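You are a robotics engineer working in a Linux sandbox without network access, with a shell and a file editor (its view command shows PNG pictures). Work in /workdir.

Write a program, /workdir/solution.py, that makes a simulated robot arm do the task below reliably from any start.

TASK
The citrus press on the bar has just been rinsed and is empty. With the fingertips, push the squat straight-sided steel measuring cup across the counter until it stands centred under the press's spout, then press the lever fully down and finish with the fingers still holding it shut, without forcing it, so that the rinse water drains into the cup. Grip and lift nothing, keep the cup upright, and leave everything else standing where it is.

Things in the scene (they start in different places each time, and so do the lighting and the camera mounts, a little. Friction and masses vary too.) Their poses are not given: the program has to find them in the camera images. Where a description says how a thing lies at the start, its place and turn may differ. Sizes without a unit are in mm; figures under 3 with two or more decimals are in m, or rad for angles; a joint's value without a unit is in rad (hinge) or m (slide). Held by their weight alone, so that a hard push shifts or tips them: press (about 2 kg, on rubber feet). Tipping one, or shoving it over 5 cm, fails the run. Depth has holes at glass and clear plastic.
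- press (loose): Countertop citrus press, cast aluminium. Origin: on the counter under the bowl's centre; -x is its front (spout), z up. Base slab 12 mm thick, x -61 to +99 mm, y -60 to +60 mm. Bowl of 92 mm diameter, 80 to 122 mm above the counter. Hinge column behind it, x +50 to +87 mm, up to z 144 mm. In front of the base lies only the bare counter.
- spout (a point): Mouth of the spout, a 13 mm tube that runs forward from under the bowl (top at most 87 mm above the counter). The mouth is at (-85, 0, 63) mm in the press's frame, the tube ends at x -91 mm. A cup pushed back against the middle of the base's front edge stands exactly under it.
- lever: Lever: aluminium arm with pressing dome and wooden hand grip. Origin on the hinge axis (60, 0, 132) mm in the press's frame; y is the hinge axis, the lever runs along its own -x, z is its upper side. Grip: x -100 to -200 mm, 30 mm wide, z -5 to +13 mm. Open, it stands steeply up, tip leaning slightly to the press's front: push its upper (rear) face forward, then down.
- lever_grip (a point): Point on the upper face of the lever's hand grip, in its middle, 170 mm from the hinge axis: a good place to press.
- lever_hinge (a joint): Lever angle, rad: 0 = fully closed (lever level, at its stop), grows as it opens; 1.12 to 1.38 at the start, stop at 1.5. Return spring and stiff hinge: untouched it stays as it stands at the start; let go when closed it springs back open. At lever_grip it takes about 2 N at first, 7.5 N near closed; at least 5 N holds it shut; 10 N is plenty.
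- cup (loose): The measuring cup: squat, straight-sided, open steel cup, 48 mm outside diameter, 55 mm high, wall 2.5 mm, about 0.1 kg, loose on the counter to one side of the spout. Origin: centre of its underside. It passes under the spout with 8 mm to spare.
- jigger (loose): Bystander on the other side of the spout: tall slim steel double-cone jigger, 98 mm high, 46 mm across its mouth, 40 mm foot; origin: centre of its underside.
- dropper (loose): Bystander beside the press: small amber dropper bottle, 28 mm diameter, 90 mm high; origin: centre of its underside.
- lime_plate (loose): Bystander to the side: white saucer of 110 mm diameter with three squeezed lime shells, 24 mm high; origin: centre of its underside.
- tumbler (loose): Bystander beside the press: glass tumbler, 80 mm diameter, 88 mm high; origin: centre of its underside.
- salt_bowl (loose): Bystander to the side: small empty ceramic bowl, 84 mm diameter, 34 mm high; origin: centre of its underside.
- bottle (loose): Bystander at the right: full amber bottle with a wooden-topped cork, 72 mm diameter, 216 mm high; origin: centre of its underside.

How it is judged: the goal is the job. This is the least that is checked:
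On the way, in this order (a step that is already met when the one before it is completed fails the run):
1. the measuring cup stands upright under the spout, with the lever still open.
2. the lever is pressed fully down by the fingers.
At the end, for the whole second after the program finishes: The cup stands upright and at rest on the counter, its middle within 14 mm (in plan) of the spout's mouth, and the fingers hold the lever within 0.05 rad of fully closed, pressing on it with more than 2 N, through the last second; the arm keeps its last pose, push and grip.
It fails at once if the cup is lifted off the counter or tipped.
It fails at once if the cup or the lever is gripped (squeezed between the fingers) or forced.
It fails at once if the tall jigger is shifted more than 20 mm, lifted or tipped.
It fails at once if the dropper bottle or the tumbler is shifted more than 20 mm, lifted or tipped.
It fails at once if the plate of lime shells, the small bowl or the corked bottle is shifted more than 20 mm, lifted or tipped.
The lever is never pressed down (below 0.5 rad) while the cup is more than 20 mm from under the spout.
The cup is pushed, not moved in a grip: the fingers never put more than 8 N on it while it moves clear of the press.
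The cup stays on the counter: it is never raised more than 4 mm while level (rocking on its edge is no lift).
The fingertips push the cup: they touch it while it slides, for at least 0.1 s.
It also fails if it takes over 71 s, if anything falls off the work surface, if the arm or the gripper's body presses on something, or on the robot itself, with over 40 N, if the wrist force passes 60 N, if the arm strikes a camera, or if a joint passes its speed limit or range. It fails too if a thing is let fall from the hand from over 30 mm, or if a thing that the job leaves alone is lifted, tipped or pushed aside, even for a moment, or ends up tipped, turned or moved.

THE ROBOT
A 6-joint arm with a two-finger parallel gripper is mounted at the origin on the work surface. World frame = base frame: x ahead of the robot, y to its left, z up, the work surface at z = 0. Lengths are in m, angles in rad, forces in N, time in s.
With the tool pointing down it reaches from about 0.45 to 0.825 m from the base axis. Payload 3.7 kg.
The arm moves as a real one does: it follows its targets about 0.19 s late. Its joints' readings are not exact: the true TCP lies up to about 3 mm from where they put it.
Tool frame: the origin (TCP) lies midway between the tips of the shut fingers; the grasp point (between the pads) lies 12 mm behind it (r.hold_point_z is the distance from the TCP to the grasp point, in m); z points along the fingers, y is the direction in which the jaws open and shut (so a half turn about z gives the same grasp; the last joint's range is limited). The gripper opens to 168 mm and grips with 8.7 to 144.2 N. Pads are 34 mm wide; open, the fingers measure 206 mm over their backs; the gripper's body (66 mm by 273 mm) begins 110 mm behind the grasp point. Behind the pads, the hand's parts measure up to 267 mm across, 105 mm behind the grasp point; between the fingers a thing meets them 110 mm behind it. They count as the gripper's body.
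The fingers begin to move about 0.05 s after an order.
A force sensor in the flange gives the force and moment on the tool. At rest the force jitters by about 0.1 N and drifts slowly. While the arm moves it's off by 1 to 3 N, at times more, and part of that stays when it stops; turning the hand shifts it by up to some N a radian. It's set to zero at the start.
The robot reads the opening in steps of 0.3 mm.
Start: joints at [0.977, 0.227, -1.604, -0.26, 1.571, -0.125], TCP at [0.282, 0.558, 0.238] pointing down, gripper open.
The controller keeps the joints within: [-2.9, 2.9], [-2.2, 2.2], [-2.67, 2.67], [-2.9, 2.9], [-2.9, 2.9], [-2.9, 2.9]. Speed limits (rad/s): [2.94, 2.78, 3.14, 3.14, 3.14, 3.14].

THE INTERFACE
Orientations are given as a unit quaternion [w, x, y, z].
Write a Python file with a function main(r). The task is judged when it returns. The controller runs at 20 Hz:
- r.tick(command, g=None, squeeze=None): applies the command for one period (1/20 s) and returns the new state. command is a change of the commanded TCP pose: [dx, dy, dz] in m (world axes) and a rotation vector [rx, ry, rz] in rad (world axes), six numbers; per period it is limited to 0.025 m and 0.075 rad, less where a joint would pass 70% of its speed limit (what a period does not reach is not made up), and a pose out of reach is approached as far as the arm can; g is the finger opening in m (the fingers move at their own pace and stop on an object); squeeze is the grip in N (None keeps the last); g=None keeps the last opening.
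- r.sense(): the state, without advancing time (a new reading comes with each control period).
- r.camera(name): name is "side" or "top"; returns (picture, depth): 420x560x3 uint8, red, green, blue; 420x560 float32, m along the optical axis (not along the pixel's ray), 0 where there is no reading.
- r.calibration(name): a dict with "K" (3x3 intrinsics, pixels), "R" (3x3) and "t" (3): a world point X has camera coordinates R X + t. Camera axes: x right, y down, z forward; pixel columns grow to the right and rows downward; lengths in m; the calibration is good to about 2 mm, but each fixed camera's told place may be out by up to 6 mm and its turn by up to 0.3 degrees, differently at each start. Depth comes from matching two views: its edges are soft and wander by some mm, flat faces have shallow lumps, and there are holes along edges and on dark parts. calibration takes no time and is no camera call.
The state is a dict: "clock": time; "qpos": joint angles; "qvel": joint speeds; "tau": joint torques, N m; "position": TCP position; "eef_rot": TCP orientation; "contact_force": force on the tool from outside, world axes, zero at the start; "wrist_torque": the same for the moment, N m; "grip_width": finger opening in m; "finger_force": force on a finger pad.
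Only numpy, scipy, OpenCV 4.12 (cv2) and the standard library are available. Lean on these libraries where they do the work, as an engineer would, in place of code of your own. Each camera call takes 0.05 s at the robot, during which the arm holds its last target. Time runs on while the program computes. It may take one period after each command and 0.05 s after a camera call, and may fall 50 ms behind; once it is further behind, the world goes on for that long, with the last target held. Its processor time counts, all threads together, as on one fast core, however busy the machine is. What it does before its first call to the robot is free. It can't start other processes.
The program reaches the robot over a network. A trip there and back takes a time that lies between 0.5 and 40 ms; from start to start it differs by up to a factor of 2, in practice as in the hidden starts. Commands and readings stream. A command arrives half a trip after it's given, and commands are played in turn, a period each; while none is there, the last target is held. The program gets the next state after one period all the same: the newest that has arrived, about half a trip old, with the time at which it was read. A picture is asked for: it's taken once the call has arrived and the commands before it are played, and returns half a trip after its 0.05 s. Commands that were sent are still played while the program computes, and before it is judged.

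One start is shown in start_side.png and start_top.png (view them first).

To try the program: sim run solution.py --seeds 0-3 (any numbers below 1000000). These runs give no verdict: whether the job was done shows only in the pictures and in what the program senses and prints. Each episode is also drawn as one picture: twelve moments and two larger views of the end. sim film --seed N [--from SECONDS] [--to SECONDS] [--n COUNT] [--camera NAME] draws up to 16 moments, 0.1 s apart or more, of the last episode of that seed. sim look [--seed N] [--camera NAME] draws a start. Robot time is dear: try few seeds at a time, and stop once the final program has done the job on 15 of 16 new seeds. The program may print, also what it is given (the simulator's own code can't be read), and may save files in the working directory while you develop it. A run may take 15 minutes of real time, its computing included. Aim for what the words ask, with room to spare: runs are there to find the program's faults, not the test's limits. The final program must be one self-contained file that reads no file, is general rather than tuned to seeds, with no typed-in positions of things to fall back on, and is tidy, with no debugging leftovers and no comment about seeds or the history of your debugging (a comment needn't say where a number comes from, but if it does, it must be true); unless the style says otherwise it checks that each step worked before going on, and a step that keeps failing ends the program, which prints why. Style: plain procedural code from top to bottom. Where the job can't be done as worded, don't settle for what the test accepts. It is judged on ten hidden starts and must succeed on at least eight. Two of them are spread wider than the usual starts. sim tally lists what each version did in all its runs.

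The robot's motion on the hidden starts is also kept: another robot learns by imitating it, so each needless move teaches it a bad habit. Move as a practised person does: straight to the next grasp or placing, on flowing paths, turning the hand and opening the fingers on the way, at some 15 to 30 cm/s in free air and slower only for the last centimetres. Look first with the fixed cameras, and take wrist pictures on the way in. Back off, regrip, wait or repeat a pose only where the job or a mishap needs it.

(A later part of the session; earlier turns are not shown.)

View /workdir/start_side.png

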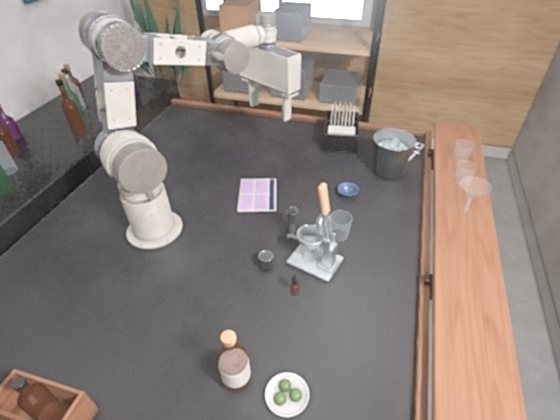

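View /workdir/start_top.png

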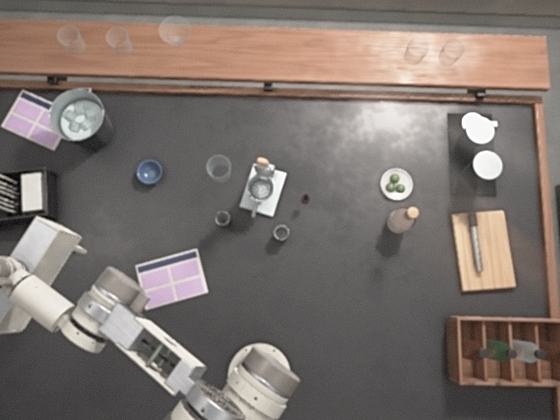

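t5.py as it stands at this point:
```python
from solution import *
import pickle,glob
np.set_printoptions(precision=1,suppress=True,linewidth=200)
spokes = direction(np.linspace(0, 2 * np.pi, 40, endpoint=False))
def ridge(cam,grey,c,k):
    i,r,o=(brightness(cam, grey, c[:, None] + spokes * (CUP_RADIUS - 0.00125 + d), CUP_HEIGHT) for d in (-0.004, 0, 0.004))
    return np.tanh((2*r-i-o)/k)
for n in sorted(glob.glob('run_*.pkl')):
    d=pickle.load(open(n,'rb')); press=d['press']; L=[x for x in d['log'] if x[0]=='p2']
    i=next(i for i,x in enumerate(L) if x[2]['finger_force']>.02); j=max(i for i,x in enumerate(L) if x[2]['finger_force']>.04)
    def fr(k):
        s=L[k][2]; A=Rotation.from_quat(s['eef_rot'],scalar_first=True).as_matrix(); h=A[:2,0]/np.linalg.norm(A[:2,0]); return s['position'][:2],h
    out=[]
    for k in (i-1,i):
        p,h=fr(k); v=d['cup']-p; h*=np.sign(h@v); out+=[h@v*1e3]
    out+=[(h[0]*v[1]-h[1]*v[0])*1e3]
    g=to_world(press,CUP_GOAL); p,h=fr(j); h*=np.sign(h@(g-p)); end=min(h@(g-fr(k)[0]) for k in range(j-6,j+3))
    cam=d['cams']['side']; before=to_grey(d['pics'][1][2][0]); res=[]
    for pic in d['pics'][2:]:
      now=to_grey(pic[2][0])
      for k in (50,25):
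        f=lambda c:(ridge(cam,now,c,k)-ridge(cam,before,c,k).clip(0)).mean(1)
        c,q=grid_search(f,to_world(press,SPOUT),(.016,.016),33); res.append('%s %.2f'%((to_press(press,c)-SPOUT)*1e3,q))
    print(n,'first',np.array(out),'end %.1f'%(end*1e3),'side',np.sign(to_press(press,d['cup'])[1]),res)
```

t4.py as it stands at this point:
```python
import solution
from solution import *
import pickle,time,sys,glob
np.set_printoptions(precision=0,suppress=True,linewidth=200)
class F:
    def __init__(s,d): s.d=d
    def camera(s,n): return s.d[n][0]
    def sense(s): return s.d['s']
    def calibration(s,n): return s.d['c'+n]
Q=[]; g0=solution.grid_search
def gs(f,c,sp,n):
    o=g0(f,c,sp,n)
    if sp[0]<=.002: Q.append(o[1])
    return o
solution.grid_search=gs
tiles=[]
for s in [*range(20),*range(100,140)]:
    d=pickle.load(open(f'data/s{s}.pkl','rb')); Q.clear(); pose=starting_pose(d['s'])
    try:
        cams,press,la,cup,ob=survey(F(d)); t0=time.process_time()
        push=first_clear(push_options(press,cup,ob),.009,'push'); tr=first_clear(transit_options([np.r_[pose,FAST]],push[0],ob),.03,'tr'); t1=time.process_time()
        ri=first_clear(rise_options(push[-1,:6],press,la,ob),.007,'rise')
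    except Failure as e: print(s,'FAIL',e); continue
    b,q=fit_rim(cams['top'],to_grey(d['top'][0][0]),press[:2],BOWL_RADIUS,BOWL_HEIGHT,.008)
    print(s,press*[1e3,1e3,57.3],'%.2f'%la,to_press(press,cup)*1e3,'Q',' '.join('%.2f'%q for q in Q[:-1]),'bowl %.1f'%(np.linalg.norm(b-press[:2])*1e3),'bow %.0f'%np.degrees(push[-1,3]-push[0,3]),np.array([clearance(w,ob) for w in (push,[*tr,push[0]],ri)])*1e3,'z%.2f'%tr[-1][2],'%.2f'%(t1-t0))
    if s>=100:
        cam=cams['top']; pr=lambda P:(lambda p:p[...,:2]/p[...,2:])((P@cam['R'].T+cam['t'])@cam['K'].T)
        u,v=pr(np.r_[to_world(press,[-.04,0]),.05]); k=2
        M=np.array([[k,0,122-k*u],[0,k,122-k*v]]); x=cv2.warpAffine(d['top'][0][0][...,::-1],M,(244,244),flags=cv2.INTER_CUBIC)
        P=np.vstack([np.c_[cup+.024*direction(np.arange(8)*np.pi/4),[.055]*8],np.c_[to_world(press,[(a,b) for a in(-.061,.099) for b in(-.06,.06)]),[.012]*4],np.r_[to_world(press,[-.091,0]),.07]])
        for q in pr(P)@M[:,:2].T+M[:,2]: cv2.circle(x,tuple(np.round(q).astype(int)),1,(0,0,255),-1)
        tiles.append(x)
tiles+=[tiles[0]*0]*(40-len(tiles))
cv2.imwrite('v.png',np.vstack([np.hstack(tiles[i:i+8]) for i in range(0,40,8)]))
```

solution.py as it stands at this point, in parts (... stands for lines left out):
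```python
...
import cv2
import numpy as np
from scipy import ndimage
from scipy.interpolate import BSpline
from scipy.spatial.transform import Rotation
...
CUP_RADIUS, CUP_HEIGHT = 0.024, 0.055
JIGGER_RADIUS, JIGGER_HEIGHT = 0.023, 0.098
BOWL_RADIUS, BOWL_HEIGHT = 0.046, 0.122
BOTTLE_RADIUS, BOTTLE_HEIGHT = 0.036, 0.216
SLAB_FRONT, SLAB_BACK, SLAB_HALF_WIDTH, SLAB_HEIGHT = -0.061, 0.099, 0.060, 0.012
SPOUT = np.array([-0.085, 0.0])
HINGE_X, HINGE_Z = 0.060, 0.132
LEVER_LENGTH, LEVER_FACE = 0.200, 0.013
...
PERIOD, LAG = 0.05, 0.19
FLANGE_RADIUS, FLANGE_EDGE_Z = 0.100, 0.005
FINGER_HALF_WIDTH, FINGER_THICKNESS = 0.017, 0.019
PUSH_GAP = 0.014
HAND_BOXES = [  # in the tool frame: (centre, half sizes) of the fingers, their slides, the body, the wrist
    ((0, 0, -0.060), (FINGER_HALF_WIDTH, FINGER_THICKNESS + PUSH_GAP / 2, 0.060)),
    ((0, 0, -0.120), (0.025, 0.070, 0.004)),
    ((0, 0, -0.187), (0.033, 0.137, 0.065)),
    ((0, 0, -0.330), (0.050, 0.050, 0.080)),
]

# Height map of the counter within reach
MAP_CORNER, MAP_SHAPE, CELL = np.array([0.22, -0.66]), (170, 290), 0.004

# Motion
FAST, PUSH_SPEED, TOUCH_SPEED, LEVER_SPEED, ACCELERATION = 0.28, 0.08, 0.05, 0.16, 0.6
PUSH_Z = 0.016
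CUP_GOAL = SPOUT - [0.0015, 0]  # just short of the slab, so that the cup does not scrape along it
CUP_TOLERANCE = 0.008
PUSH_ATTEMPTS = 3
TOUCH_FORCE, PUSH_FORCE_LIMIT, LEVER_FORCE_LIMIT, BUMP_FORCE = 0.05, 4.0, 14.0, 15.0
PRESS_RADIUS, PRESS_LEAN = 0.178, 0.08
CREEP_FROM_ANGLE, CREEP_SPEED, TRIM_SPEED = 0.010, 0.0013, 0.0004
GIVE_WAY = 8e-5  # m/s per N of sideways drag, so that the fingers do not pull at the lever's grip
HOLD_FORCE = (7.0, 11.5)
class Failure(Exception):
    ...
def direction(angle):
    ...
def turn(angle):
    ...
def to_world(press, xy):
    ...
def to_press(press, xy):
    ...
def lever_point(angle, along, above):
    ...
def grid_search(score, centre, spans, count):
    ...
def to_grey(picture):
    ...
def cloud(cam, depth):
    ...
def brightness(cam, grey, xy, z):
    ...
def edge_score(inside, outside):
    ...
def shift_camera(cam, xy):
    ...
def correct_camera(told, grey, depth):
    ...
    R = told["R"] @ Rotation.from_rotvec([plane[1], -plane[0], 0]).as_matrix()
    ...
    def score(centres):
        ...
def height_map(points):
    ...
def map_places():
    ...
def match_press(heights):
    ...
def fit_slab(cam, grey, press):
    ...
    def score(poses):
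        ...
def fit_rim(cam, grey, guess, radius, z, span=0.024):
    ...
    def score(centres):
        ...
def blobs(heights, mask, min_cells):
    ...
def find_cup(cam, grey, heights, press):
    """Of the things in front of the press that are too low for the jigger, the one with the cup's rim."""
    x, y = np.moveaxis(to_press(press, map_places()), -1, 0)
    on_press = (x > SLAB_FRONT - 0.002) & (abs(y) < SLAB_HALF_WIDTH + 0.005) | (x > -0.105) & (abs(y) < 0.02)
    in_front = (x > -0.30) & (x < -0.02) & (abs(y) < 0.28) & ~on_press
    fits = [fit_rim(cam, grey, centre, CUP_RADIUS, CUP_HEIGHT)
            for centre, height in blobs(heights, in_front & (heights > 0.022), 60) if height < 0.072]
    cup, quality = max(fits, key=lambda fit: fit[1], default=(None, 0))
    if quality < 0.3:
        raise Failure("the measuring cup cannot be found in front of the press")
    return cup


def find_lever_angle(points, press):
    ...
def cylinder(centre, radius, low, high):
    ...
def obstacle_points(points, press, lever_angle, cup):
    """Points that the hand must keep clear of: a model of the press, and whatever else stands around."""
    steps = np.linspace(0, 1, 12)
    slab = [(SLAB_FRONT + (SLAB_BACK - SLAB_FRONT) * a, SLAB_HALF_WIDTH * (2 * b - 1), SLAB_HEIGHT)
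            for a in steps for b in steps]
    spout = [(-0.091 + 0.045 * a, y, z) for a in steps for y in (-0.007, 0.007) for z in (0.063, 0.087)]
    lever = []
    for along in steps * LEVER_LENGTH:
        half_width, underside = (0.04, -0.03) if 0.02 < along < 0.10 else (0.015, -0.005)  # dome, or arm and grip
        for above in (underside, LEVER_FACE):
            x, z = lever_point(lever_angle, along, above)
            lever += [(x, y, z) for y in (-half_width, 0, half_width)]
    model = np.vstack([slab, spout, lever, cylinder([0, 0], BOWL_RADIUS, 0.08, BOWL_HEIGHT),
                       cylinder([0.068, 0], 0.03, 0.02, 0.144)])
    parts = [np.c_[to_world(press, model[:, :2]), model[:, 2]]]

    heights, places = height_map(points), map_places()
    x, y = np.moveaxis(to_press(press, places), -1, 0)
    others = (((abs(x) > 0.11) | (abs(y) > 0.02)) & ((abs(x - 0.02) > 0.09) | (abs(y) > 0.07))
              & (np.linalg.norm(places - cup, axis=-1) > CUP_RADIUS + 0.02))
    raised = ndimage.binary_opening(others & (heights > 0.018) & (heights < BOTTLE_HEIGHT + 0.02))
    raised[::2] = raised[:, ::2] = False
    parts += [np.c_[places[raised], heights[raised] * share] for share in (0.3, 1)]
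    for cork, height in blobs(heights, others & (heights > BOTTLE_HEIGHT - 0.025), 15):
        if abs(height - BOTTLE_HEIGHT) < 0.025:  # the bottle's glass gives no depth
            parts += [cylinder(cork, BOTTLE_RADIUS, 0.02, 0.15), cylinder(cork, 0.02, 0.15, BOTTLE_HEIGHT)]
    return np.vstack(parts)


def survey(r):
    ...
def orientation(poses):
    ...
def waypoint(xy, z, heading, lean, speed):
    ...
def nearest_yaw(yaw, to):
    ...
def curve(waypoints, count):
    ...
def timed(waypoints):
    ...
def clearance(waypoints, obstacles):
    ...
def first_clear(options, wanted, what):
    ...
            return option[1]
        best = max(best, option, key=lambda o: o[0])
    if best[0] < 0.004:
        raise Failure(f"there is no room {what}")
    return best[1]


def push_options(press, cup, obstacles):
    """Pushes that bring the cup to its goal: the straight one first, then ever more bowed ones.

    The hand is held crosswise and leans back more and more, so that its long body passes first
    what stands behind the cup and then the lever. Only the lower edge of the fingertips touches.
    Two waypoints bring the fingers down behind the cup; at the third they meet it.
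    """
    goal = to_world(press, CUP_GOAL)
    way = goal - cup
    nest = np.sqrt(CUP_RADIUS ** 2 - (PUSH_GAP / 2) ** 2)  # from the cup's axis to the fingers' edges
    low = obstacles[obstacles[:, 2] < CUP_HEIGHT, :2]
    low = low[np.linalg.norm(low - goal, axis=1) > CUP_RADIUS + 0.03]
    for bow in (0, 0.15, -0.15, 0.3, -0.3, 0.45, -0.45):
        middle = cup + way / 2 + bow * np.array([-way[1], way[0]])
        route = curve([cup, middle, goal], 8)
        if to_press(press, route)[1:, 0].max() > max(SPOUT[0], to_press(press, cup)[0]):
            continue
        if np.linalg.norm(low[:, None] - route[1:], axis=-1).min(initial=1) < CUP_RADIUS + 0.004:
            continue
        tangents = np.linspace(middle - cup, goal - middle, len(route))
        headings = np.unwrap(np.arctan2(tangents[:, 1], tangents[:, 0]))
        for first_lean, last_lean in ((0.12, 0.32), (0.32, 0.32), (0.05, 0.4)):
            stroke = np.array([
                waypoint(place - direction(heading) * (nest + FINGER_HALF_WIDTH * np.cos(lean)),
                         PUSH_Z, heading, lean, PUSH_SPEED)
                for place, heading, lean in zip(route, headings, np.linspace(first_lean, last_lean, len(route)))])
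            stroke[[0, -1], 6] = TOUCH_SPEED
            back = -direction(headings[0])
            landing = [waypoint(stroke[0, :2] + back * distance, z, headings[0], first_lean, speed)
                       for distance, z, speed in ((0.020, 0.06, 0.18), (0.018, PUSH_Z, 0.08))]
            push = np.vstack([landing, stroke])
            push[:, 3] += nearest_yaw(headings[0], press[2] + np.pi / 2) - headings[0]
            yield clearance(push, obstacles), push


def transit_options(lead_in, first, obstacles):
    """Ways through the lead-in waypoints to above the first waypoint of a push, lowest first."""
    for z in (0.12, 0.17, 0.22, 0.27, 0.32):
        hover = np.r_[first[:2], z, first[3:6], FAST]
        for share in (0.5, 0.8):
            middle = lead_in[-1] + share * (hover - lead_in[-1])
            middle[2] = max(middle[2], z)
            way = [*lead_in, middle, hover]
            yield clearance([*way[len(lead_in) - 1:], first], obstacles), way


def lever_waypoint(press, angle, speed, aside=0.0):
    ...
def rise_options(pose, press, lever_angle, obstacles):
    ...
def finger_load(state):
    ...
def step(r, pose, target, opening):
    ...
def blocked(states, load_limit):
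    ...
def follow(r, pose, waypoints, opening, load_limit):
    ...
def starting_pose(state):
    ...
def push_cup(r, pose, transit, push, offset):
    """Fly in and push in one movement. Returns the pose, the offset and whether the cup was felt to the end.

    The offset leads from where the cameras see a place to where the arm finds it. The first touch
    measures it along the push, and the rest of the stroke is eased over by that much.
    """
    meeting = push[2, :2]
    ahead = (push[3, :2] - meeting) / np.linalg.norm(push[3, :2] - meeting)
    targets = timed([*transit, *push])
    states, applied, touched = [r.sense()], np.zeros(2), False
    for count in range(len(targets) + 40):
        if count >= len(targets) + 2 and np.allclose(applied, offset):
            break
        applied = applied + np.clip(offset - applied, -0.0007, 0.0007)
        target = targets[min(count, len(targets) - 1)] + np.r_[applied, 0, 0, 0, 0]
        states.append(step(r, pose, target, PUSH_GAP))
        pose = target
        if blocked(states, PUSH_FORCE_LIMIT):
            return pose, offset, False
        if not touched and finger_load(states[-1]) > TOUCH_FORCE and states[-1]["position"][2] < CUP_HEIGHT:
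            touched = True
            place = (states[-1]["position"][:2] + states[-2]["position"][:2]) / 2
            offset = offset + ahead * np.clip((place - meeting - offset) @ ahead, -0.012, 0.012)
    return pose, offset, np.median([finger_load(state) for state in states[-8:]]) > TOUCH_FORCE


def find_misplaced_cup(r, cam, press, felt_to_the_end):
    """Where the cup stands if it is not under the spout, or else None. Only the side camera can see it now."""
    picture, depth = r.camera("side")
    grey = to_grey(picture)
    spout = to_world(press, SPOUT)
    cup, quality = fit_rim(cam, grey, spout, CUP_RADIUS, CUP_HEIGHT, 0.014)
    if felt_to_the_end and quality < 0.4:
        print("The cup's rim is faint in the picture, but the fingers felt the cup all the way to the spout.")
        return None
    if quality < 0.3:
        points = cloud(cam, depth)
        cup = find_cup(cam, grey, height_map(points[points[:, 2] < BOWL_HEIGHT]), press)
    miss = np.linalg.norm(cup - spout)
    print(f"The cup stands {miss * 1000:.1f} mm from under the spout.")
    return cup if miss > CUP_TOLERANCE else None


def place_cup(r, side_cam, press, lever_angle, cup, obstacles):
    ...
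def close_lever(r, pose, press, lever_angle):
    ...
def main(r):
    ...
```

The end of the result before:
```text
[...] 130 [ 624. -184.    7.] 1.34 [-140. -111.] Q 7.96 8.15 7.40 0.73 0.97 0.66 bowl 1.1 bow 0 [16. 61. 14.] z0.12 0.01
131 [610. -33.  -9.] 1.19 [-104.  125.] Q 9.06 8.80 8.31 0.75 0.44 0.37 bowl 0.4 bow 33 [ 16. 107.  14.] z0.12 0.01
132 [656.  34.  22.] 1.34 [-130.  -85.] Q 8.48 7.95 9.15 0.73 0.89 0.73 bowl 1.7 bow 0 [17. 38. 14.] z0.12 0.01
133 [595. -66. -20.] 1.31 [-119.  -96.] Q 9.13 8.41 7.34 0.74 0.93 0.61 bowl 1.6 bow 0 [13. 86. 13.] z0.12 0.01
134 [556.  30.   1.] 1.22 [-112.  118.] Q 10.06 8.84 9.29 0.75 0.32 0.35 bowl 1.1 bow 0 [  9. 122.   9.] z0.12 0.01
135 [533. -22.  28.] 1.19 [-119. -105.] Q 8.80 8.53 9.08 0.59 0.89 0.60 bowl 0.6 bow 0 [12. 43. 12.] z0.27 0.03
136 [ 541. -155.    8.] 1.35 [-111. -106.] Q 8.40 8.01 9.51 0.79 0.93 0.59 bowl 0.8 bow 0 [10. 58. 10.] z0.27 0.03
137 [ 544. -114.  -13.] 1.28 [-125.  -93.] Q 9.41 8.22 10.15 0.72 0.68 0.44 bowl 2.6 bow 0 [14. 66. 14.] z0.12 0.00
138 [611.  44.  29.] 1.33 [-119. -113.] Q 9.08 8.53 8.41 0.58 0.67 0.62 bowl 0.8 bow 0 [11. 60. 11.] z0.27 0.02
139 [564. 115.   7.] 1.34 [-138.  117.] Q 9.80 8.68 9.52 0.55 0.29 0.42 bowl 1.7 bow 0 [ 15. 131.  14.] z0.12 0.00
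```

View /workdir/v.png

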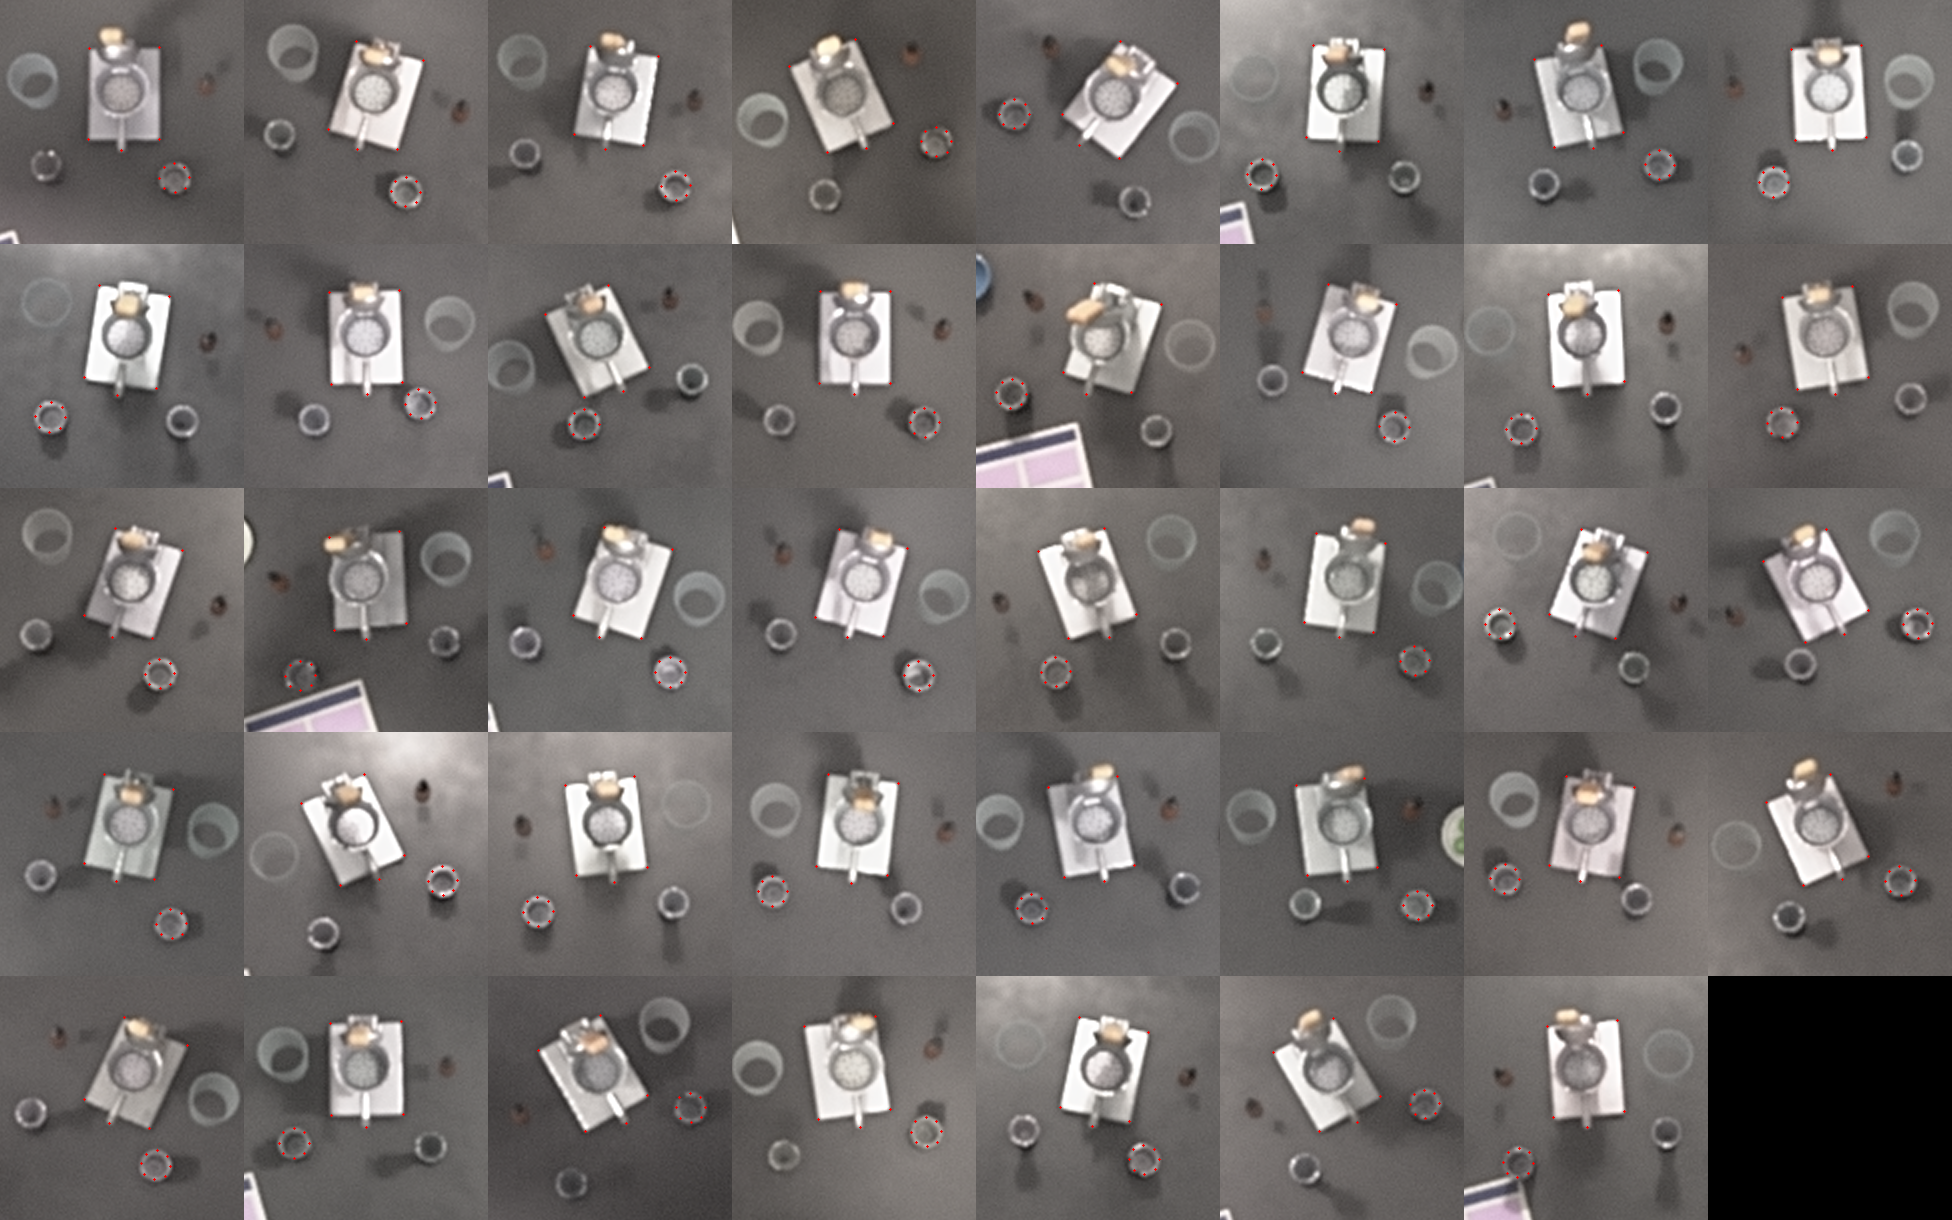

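```bash
cd /workdir; cat > t6.py <<'E'
from solution import *
import pickle
np.set_printoptions(precision=0,suppress=True,linewidth=200)
exec(open('t4.py').read().split('Q=[]')[0])
rows=[]
for s in (114,120):
    d=pickle.load(open(f'data/s{s}.pkl','rb')); cams,press,la,cup,ob=survey(F(d))
    print(press*[1e3,1e3,57.3],cup*1e3,to_press(press,cup)*1e3,[(round(c*1e3),round(np.degrees(p[-1,3]-p[0,3]))) for c,p in push_options(press,cup,ob)])
    im=np.zeros((630,630,3),np.uint8)
    px=lambda p:(int((.1-p[1])*900),int((.9-p[0])*900))
    for p in ob[np.argsort(ob[:,2])]: cv2.circle(im,px(p),2,cv2.applyColorMap(np.uint8([[min(255,p[2]*1000)]]),cv2.COLORMAP_TURBO)[0,0].tolist(),-1)
    cv2.circle(im,px(cup),22,(255,255,255))
    b=ob[abs(ob[:,2]-.216)<.001]; print('bottle',b[b[:,1]<-.3].mean(0)*1e3)
    rows.append(np.hstack([im,cv2.resize(d['top'][0][0][90:300,260:470,::-1],(630,630)),cv2.resize(d['side'][0][0][210:420,170:380,::-1],(630,630))]))
cv2.imwrite('v.png',np.vstack(rows))
E
python3 t6.py
```

View /workdir/v.png

```text
[ 530. -207.    9.] [ 413. -347.] [-138. -120.] [(0, 0), (0, 0), (0, 0), (0, -33), (0, -33), (0, -33), (0, 33), (0, 33), (0, 33), (0, -62), (0, -62), (0, -62), (0, -84), (0, -84), (0, -84)]
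bottle [ 442. -474.  216.]
[ 590. -190.  -17.] [ 441. -280.] [-117. -129.] [(0, 0), (0, 0), (0, 0), (1, -33), (0, -33), (10, -33), (0, 33), (0, 33), (0, 33), (25, -62), (0, -62), (26, -62), (28, -84), (6, -84), (30, -84)]
bottle [ 524. -445.  216.]
```

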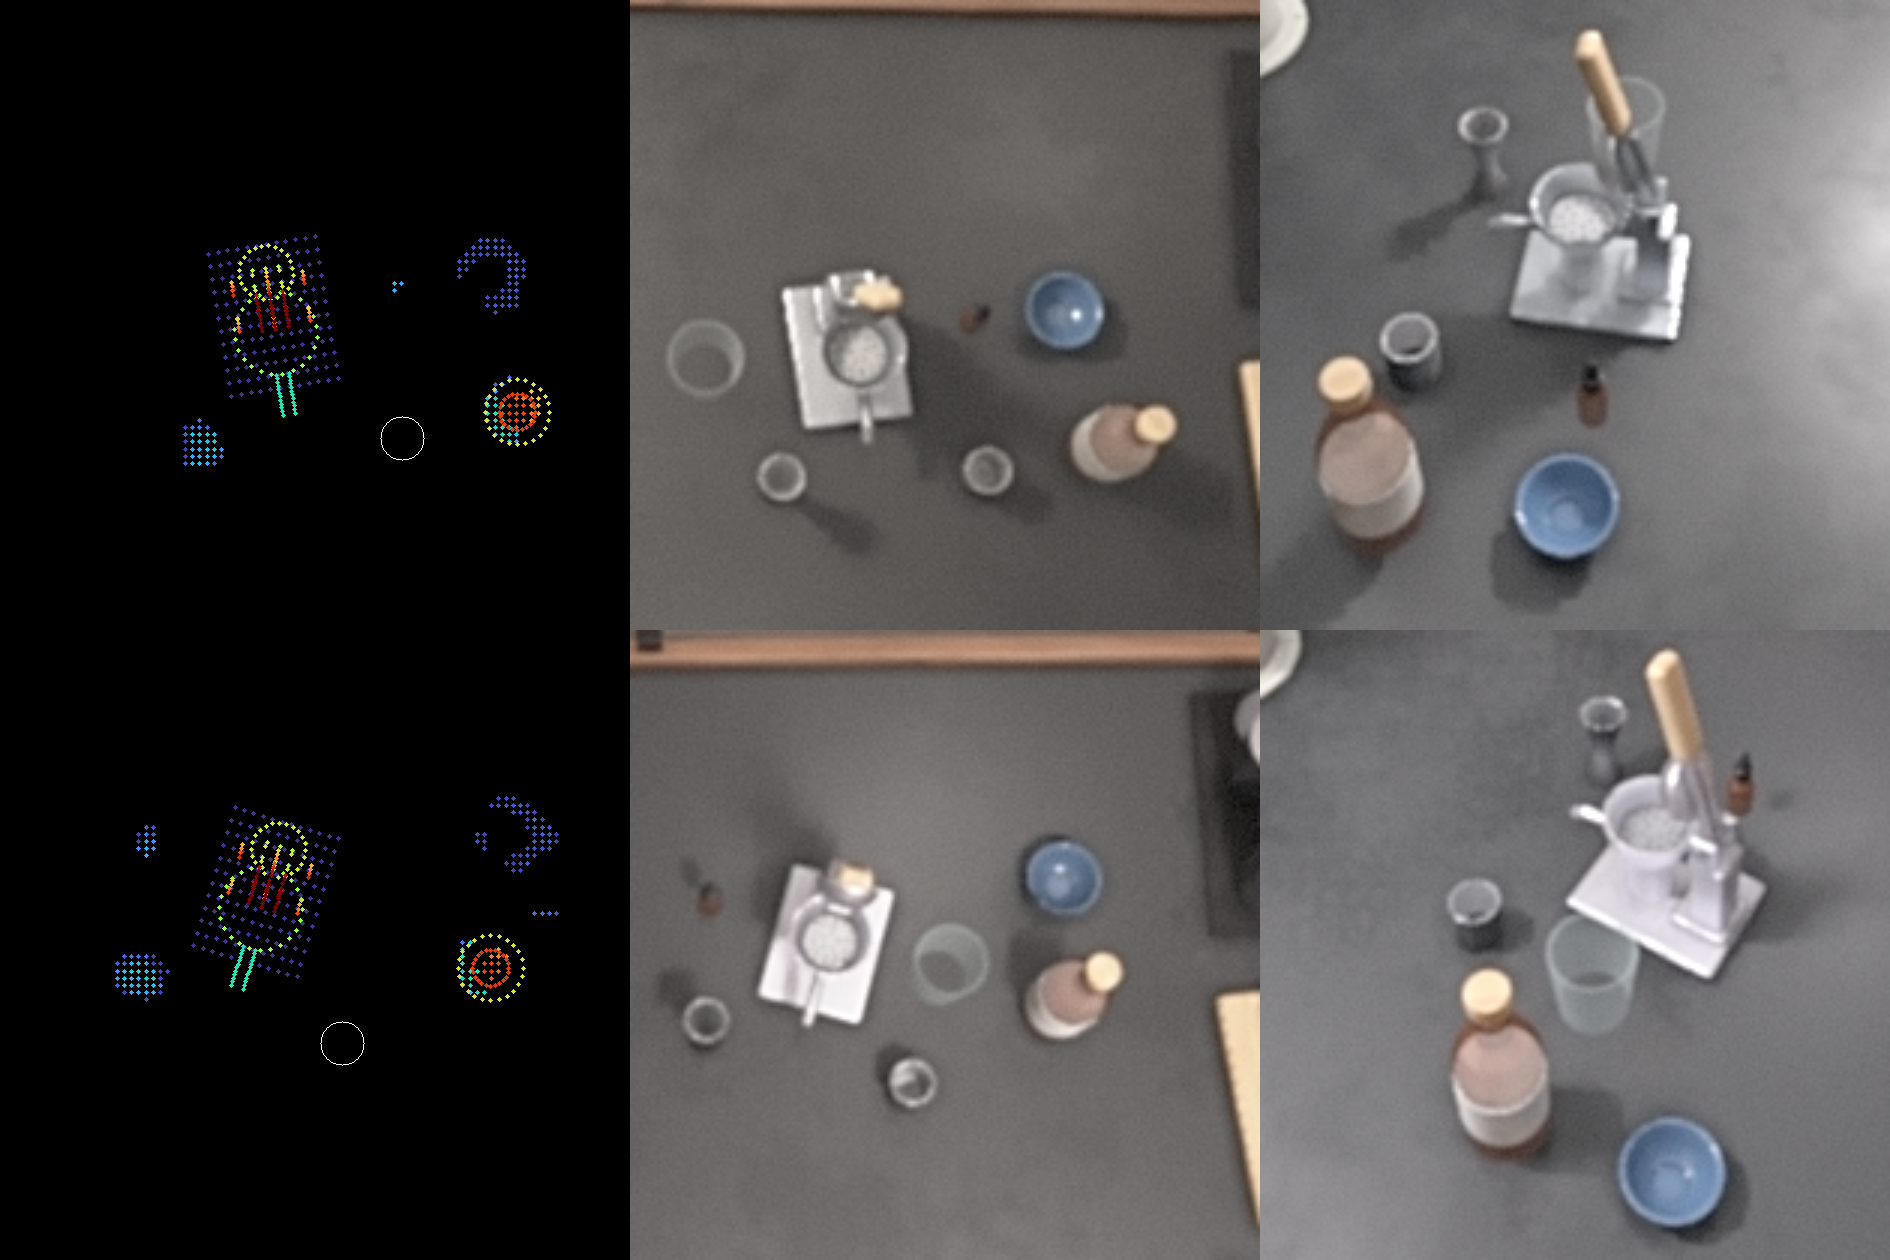

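```bash
cd /workdir; python3 - <<'E'
s=open('solution.py').read()
a=s.index("def push_options"); b=s.index("def transit_options")
s=s[:a]+'''def cup_routes(press, cup, obstacles):
    """Free routes for the cup to its goal, as (places, headings): the straight one, then ever more bowed ones."""
    goal = to_world(press, CUP_GOAL)
    way = goal - cup
    low = obstacles[obstacles[:, 2] < CUP_HEIGHT, :2]
    low = low[np.linalg.norm(low - goal, axis=1) > CUP_RADIUS + 0.03]
    for bow in (0, 0.15, -0.15, 0.3, -0.3, 0.45, -0.45):
        middle = cup + way / 2 + bow * np.array([-way[1], way[0]])
        places = curve([cup, middle, goal], 8)
        clear_of_slab = to_press(press, places)[1:, 0].max() <= max(SPOUT[0], to_press(press, cup)[0])
        room = np.linalg.norm(low[:, None] - places[1:], axis=-1).min(initial=1) - CUP_RADIUS
        if clear_of_slab and room > 0.004:
            tangents = np.linspace(middle - cup, goal - middle, len(places))
            yield places, np.unwrap(np.arctan2(tangents[:, 1], tangents[:, 0]))


def push_waypoint(cup, z, heading, lean):
    """The parted fingertips against the cup: leaning back they touch its wall low down, leaning forward its rim."""
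    nest = np.sqrt(CUP_RADIUS ** 2 - (PUSH_GAP / 2) ** 2)
    behind = nest + FINGER_HALF_WIDTH * np.cos(lean) + (CUP_HEIGHT - z) * np.tan(max(-lean, 0))
    return waypoint(cup - behind * direction(heading), z, heading, lean, PUSH_SPEED)


def push_options(press, cup, obstacles):
    """Pushes that bring the cup to its goal, plainest first.

    The hand is held crosswise and leans back more and more, so that its long body passes first
    what stands behind the cup and then the lever. Two waypoints bring the fingers down behind
    the cup; at the third they meet it.
    """
    routes = list(cup_routes(press, cup, obstacles))
    for first_lean, first_z in PUSH_STARTS:
        for places, headings in routes:
            heights = np.linspace(first_z, PUSH_Z, len(places))
            leans = np.linspace(first_lean, PUSH_END_LEAN, len(places))
            stroke = np.array([push_waypoint(*along) for along in zip(places, heights, headings, leans)])
            stroke[[0, -1], 6] = TOUCH_SPEED
            landing = [waypoint(stroke[0, :2] - distance * direction(headings[0]), first_z + above,
                                headings[0], first_lean, speed)
                       for distance, above, speed in ((0.020, 0.045, 0.18), (0.018, 0, PUSH_SPEED))]
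            push = np.vstack([landing, stroke])
            push[:, 3] += nearest_yaw(headings[0], press[2] + np.pi / 2) - headings[0]
            yield clearance(push, obstacles), push


'''+s[b:]
s=s.replace("PUSH_Z = 0.016\n","""PUSH_Z, PUSH_END_LEAN = 0.016, 0.32
PUSH_STARTS = [(0.12, PUSH_Z), (0.32, PUSH_Z), (0.04, PUSH_Z), (-0.15, 0.035), (-0.32, 0.04)]  # lean, fingertip height
""")
s=s.replace('''  # the bottle's glass gives no depth
            parts += [cylinder(cork, BOTTLE_RADIUS, 0.02, 0.15), cylinder(cork, 0.02, 0.15, BOTTLE_HEIGHT)]''','''  # the glass gives no depth: stand a generous bottle under the cork
            parts += [cylinder(cork, BOTTLE_RADIUS + 0.008, 0.02, 0.15), cylinder(cork, 0.026, 0.15, BOTTLE_HEIGHT)]''')
s=s.replace('''            offset = offset + ahead * np.clip((place - meeting - offset) @ ahead, -0.012, 0.012)
''','''            late = (place - meeting - offset) @ ahead
            if abs(late) < 0.014:
                offset = offset + late * ahead
''')
s=s.replace("    if quality < 0.3:\n        raise Failure(\"the measuring","    if quality < 0.25:\n        raise Failure(\"the measuring")
open('solution.py','w').write(s)
E
sed -i "s/'bow %.0f'%np.degrees(push\[-1,3\]-push\[0,3\])/'bow %.0f z0 %.3f lean %.2f'%(np.degrees(push[-1,3]-push[0,3]),push[2,2],np.hypot(*push[2,4:6]))/" t4.py
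OMP_NUM_THREADS=1 python3 t4.py | sed 's/Q .*bowl//' | grep -v "bow -\?0 z0 0.016 lean 0.12"
cat > t7.py <<'E'
from solution import *
import pickle,time
exec(open('t4.py').read().split('Q=[]')[0])
d=pickle.load(open('data/s114.pkl','rb')); cams,press,la,cup,ob=survey(F(d)); pose=starting_pose(d['s'])
isb=np.linalg.norm(ob[:,:2]-[.442,-.474],axis=1)<.06
for dist in (.09,.10,.11,.12,.14,.17):
  row=[]
  for a in np.radians(np.arange(-150,-19,20)):
    o=ob.copy(); o[isb,:2]+=cup+dist*direction(a)-[.442,-.474]
    try:
        push=first_clear(push_options(press,cup,o),.009,''); tr=first_clear(transit_options([np.r_[pose,FAST]],push[0],o),.03,'')
        ri=first_clear(rise_options(push[-1,:6],press,la,o),.007,''); row.append('%4.0f'%(1e3*clearance([*tr,*push],o)))
    except Failure: row.append('   -')
  print(dist,*row)
E
python3 t7.py; rm run_*.pkl; cat solution.py dev_main.py > dev.py; sim run dev.py --seeds 114; sim run dev.py --seeds 120; python3 t5.py
```

```text
0 [604. -43. -26.] 1.37 [-107.  108.]  1.4 bow 33 z0 0.016 lean 0.12 [17. 97. 14.] z0.12 0.01
12 [571.  30.  -8.] 1.23 [-110. -129.]  2.0 bow -33 z0 0.016 lean 0.12 [17. 31. 14.] z0.22 0.02
13 [669.  62. -34.] 1.19 [-106.  109.]  0.4 bow 33 z0 0.016 lean 0.12 [17. 96. 14.] z0.12 0.01
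114 [ 530. -207.    9.] 1.32 [-138. -120.]  2.6 bow -62 z0 0.040 lean 0.32 [ 9.  9. 14.] z0.27 0.16
119 [586.   5. -19.] 1.33 [-106. -125.]  0.9 bow -33 z0 0.016 lean 0.12 [16. 48. 14.] z0.12 0.01
120 [ 590. -190.  -17.] 1.30 [-117. -129.]  1.6 bow -62 z0 0.016 lean 0.12 [18. 28. 14.] z0.12 0.05
122 [ 621. -192.  -10.] 1.34 [-109. -129.]  0.6 bow -33 z0 0.016 lean 0.12 [16. 36. 14.] z0.12 0.01
123 [576. -46. -22.] 1.19 [-111.  126.]  0.9 bow 33 z0 0.016 lean 0.12 [ 17. 116.  14.] z0.12 0.01
129 [ 634. -134.    8.] 1.33 [-112.  124.]  2.8 bow 33 z0 0.016 lean 0.12 [ 17. 107.  14.] z0.12 0.01
131 [610. -33.  -9.] 1.19 [-104.  125.]  0.4 bow 33 z0 0.016 lean 0.12 [ 16. 107.  14.] z0.12 0.01
0.09    -    -    -    -    -    -    -
0.1    -    -    -    -    -    -    -
0.11    -    -    -    -    -    -    -
0.12    -    7    8    3    -    -    -
0.14   15   15   15   15   12   10    -
0.17   13   14   15   15   14   17   10
seed 114: ran (20.61 s, 0.35 s of it while the program computed)
  peaks (forces smoothed over 0.04 s; joint_speed as a share of its limit): {'wrist_N': 11.32, 'joint_speed': 0.3}
  printed:
    The cup stands 2.0 mm from under the spout.
    The lever is held at its stop with 10.6 N.
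    run_530_-206.pkl yaw 9 cup [-138. -120.] push peak 0.44 lever peak 10.6 end 10.6 z 147.3 [-4.9  4.5 10.5]
seed 114 drawn, picture: /workdir/pics/film_76_114.png
1 run
seed 120: ran (20.02 s, 0.26 s of it while the program computed)
  peaks (forces smoothed over 0.04 s; joint_speed as a share of its limit): {'wrist_N': 11.94, 'joint_speed': 0.34}
  printed:
    The cup stands 4.0 mm from under the spout.
    The lever is held at its stop with 11.4 N.
    run_590_-190.pkl yaw -16 cup [-117. -129.] push peak 0.25 lever peak 11.4 end 11.4 z 147.4 [-2.8  2.5 12. ]
seed 120 drawn, picture: /workdir/pics/film_77_120.png
1 run
run_530_-206.pkl first [44.7 42.9  0.8] end 39.1 side -1.0 ['[-2.   0.3] 0.57', '[-3.   0.5] 0.69', '[-2.   0.3] 0.50', '[-2.   0.3] 0.58']
run_590_-190.pkl first [40.9 38.8  0.8] end 39.3 side -1.0 ['[-3.7  2. ] 0.41', '[-3.7  2. ] 0.52', '[-3.4  1.1] 0.41', '[-3.4  1.1] 0.55']
```

```bash
cd /workdir; python3 - <<'E'
s=open('solution.py').read()
s=s.replace("""PUSH_STARTS = [(0.12, PUSH_Z), (0.32, PUSH_Z), (0.04, PUSH_Z), (-0.15, 0.035), (-0.32, 0.04)]  # lean, fingertip height
""","""PUSH_STARTS = [  # (lean, fingertip height, run-up to the cup): the later ones need less room behind the cup
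    (0.12, PUSH_Z, 0.018), (0.32, PUSH_Z, 0.018), (0.04, PUSH_Z, 0.018),
    (-0.15, 0.035, 0.018), (-0.32, 0.040, 0.018), (-0.25, 0.045, 0.011),
]
""")
s=s.replace("for first_lean, first_z in PUSH_STARTS","for first_lean, first_z, run_up in PUSH_STARTS").replace("((0.020, 0.045, 0.18), (0.018, 0, PUSH_SPEED))","((run_up + 0.002, 0.045, 0.18), (run_up, 0, PUSH_SPEED))")
open('solution.py','w').write(s)
E
python3 t7.py; sim film --seed 114 --from 4 --to 10 --n 12 --camera top
```

View /workdir/pics/film_76_114.png

```text
0.09    -    -    -    -    -    -    -
0.1    -    -    -    -    -    -    -
0.11    -    -    -    -    -    -    -
0.12    5    7   10    7    8    -    -
0.14   15   15   15   15   12   10    -
0.17   13   14   15   15   14   17   10
picture: /workdir/pics/part_0_114.png
```

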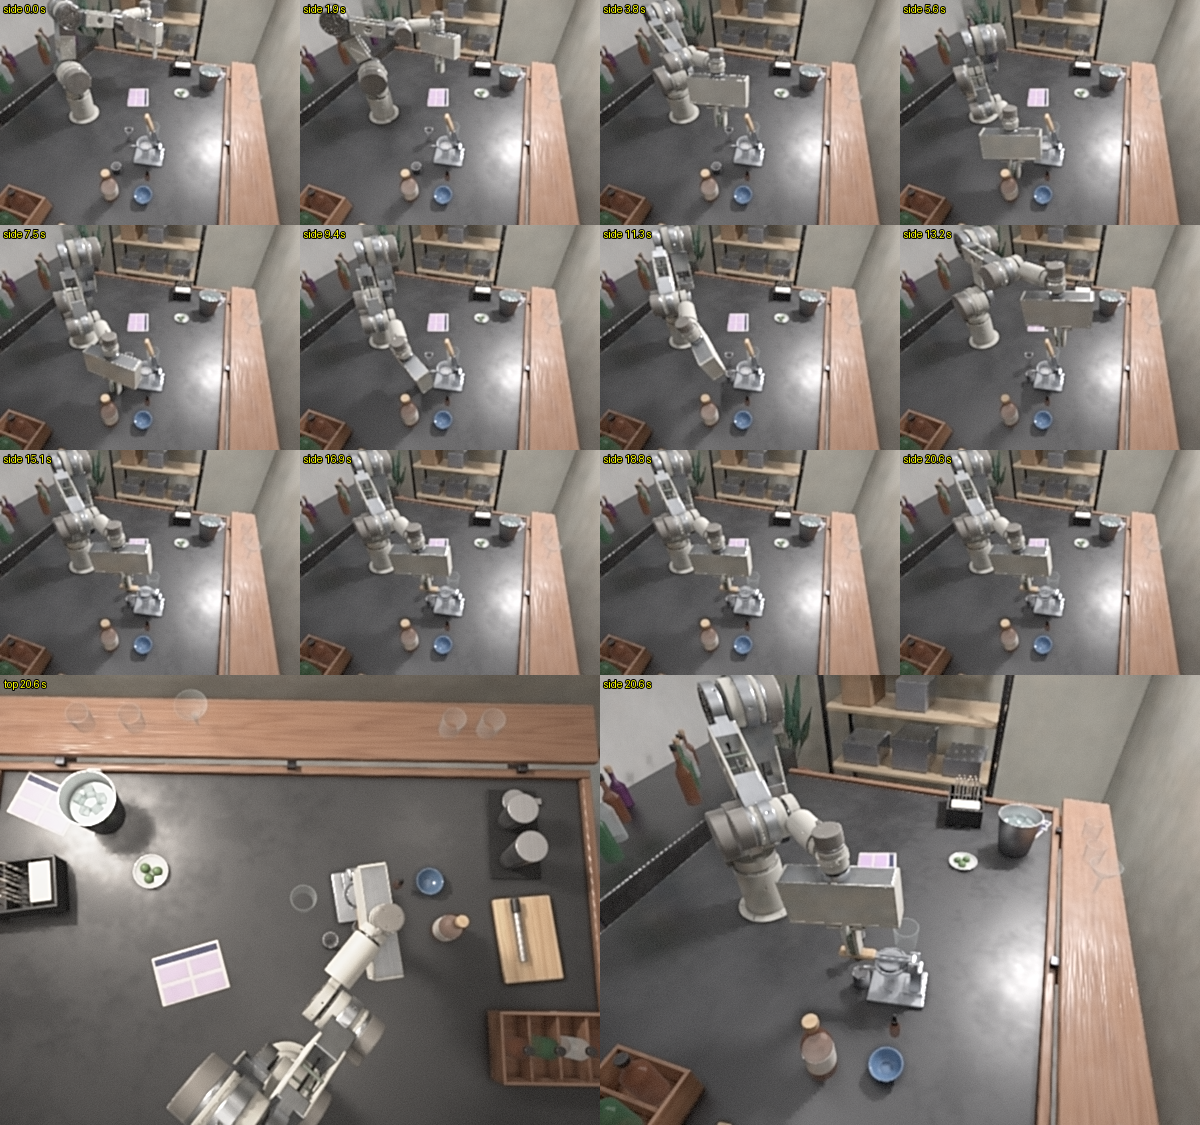

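```bash
cd /workdir; cat > t8.py <<'E'
import pickle,glob,numpy as np
np.set_printoptions(precision=2,suppress=True,linewidth=200)
for n in sorted(glob.glob('old/run_*.pkl')+glob.glob('run_*.pkl')):
    L=pickle.load(open(n,'rb'))['log']; q=np.array([x[2]['qpos'] for x in L]); p=np.array([x[2]['position'] for x in L]); c=np.array([x[1] for x in L]); F=np.array([x[2]['contact_force'] for x in L]); t=np.array([x[0] for x in L])
    dF=np.linalg.norm(F[5:]-F[:-5],axis=1)
    print(n,q.min(0),q.max(0),'rmin %.2f'%np.hypot(*p[:,:2].T).min(),'track %.1f'%(1e3*np.linalg.norm(p[4:]-c[:-4],axis=1).max()),'dF %.1f %.1f'%(dF[t[5:]=='p2'].max(),dF.max()))
E
python3 t8.py; mv run_*.pkl old
for k in "21 0 0.013" "22 0 0.013" "20 -0.012 0"; do set -- $k; cat solution.py dev_main.py > dev.py; cat >> dev.py <<E
_po=push_options; G=CUP_GOAL.copy(); N=[]
def push_options(*a):
    CUP_GOAL[:]=G+([$2,$3] if not N else 0); N.append(1)
    o=list(_po(*a)); CUP_GOAL[:]=G
    print(np.round([x[0]*1e3 for x in o][:6])); return o
E
sim run dev.py --seeds $1; done; python3 t8.py | tail -3
```

```text
old/run_508_240.pkl [ 0.22 -0.24 -2.63 -1.65  1.29 -2.09] [ 0.98  0.49 -1.5  -0.18  1.6  -0.13] rmin 0.41 track 8.1 dF 5.2 10.9
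old/run_539_-38.pkl [-0.22 -0.29 -2.43 -1.03  1.26 -1.36] [ 0.98  0.36 -1.6  -0.2   1.57 -0.13] rmin 0.45 track 5.5 dF 4.2 10.8
old/run_571_30.pkl [-0.55 -0.51 -2.61 -1.5   1.56 -2.09] [ 0.98  0.39 -1.56 -0.19  1.88 -0.13] rmin 0.40 track 5.8 dF 4.9 10.7
old/run_575_-108.pkl [-0.72 -0.49 -2.26 -0.83  1.57 -2.41] [ 0.98  0.49 -1.43 -0.07  1.82 -0.13] rmin 0.41 track 6.5 dF 4.5 9.6
old/run_670_61.pkl [-0.04  0.18 -1.94 -0.69  1.28 -1.16] [ 0.98  0.84 -1.12 -0.08  1.57 -0.13] rmin 0.60 track 7.9 dF 4.4 5.8
run_530_-206.pkl [-0.95 -0.65 -2.42 -1.58  1.39 -2.7 ] [ 0.98  0.59 -1.47 -0.15  1.89 -0.13] rmin 0.37 track 5.1 dF 5.4 8.9
run_590_-190.pkl [-0.84 -0.6  -2.49 -1.48  1.57 -2.43] [ 0.98  0.47 -1.32 -0.13  1.87 -0.13] rmin 0.38 track 8.6 dF 5.7 10.2
seed 21: ran (16.07 s, 0.31 s of it while the program computed)
  peaks (forces smoothed over 0.04 s; joint_speed as a share of its limit): {'wrist_N': 12.62, 'joint_speed': 0.29}
  printed:
    [10.  1. 18. 25. 18. 10.]
    The cup's rim is faint in the picture, but the fingers felt the cup all the way to the spout.
    The lever is held at its stop with 9.6 N.
    run_565_135.pkl yaw 4 cup [-107.   99.] push peak 0.36 lever peak 12.4 end 9.5 z 147.3 [ 1.1  0.9 10.1]
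seed 21 drawn, picture: /workdir/pics/film_78_21.png
1 run
seed 22: ran (11.25 s, 0.4 s of it while the program computed)
  peaks (forces smoothed over 0.04 s; joint_speed as a share of its limit): {'wrist_N': 1.71, 'joint_speed': 0.31}
  printed:
    [12. 17.  0. 19. 21. 12.]
    The cup stands 14.0 mm from under the spout.
    [7. 0. 0. 0. 0. 0.]
    Stopped: there is no room to reach behind the cup.
    run_626_-39.pkl yaw -12 cup [-122. -103.] push peak 0.37 lever peak 0.4 end 0.0 z 311.0 [ 1.1 -0.5  0.1]
seed 22 drawn, picture: /workdir/pics/film_79_22.png
1 run
seed 20: ran (19.26 s, 0.51 s of it while the program computed)
  peaks (forces smoothed over 0.04 s; joint_speed as a share of its limit): {'wrist_N': 7.01, 'joint_speed': 0.3}
  printed:
    [20. 29.  5. 35.  0. 23.]
    The cup stands 14.4 mm from under the spout.
    [27. 15. 18.  2.  2.  0.]
    The cup stands 14.4 mm from under the spout.
    [27. 15. 18.  2.  2.  0.]
    The cup stands 14.2 mm from under the spout.
    Stopped: the cup is not under the spout after 3 pushes.
    run_596_31.pkl yaw 13 cup [-124. -101.] push peak 0.46 lever peak 5.3 end 0.0 z 310.9 [-4.2 -2.5 -0.6]
seed 20 drawn, picture: /workdir/pics/film_80_20.png
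1 run
run_565_135.pkl [ 0.1  -0.17 -2.34 -1.09  1.25 -1.54] [ 0.98  0.42 -1.5  -0.18  1.57 -0.13] rmin 0.48 track 8.2 dF 5.2 9.5
run_596_31.pkl [-0.52 -0.42 -2.26 -0.97  1.57 -2.66] [ 0.98  0.38 -1.43 -0.04  1.86 -0.13] rmin 0.43 track 10.4 dF 4.4 11.1
run_626_-39.pkl [-0.59 -0.43 -2.47 -1.23  1.57 -1.66] [ 0.98  0.44 -1.34 -0.15  1.89 -0.13] rmin 0.41 track 6.5 dF 5.6 5.6
```

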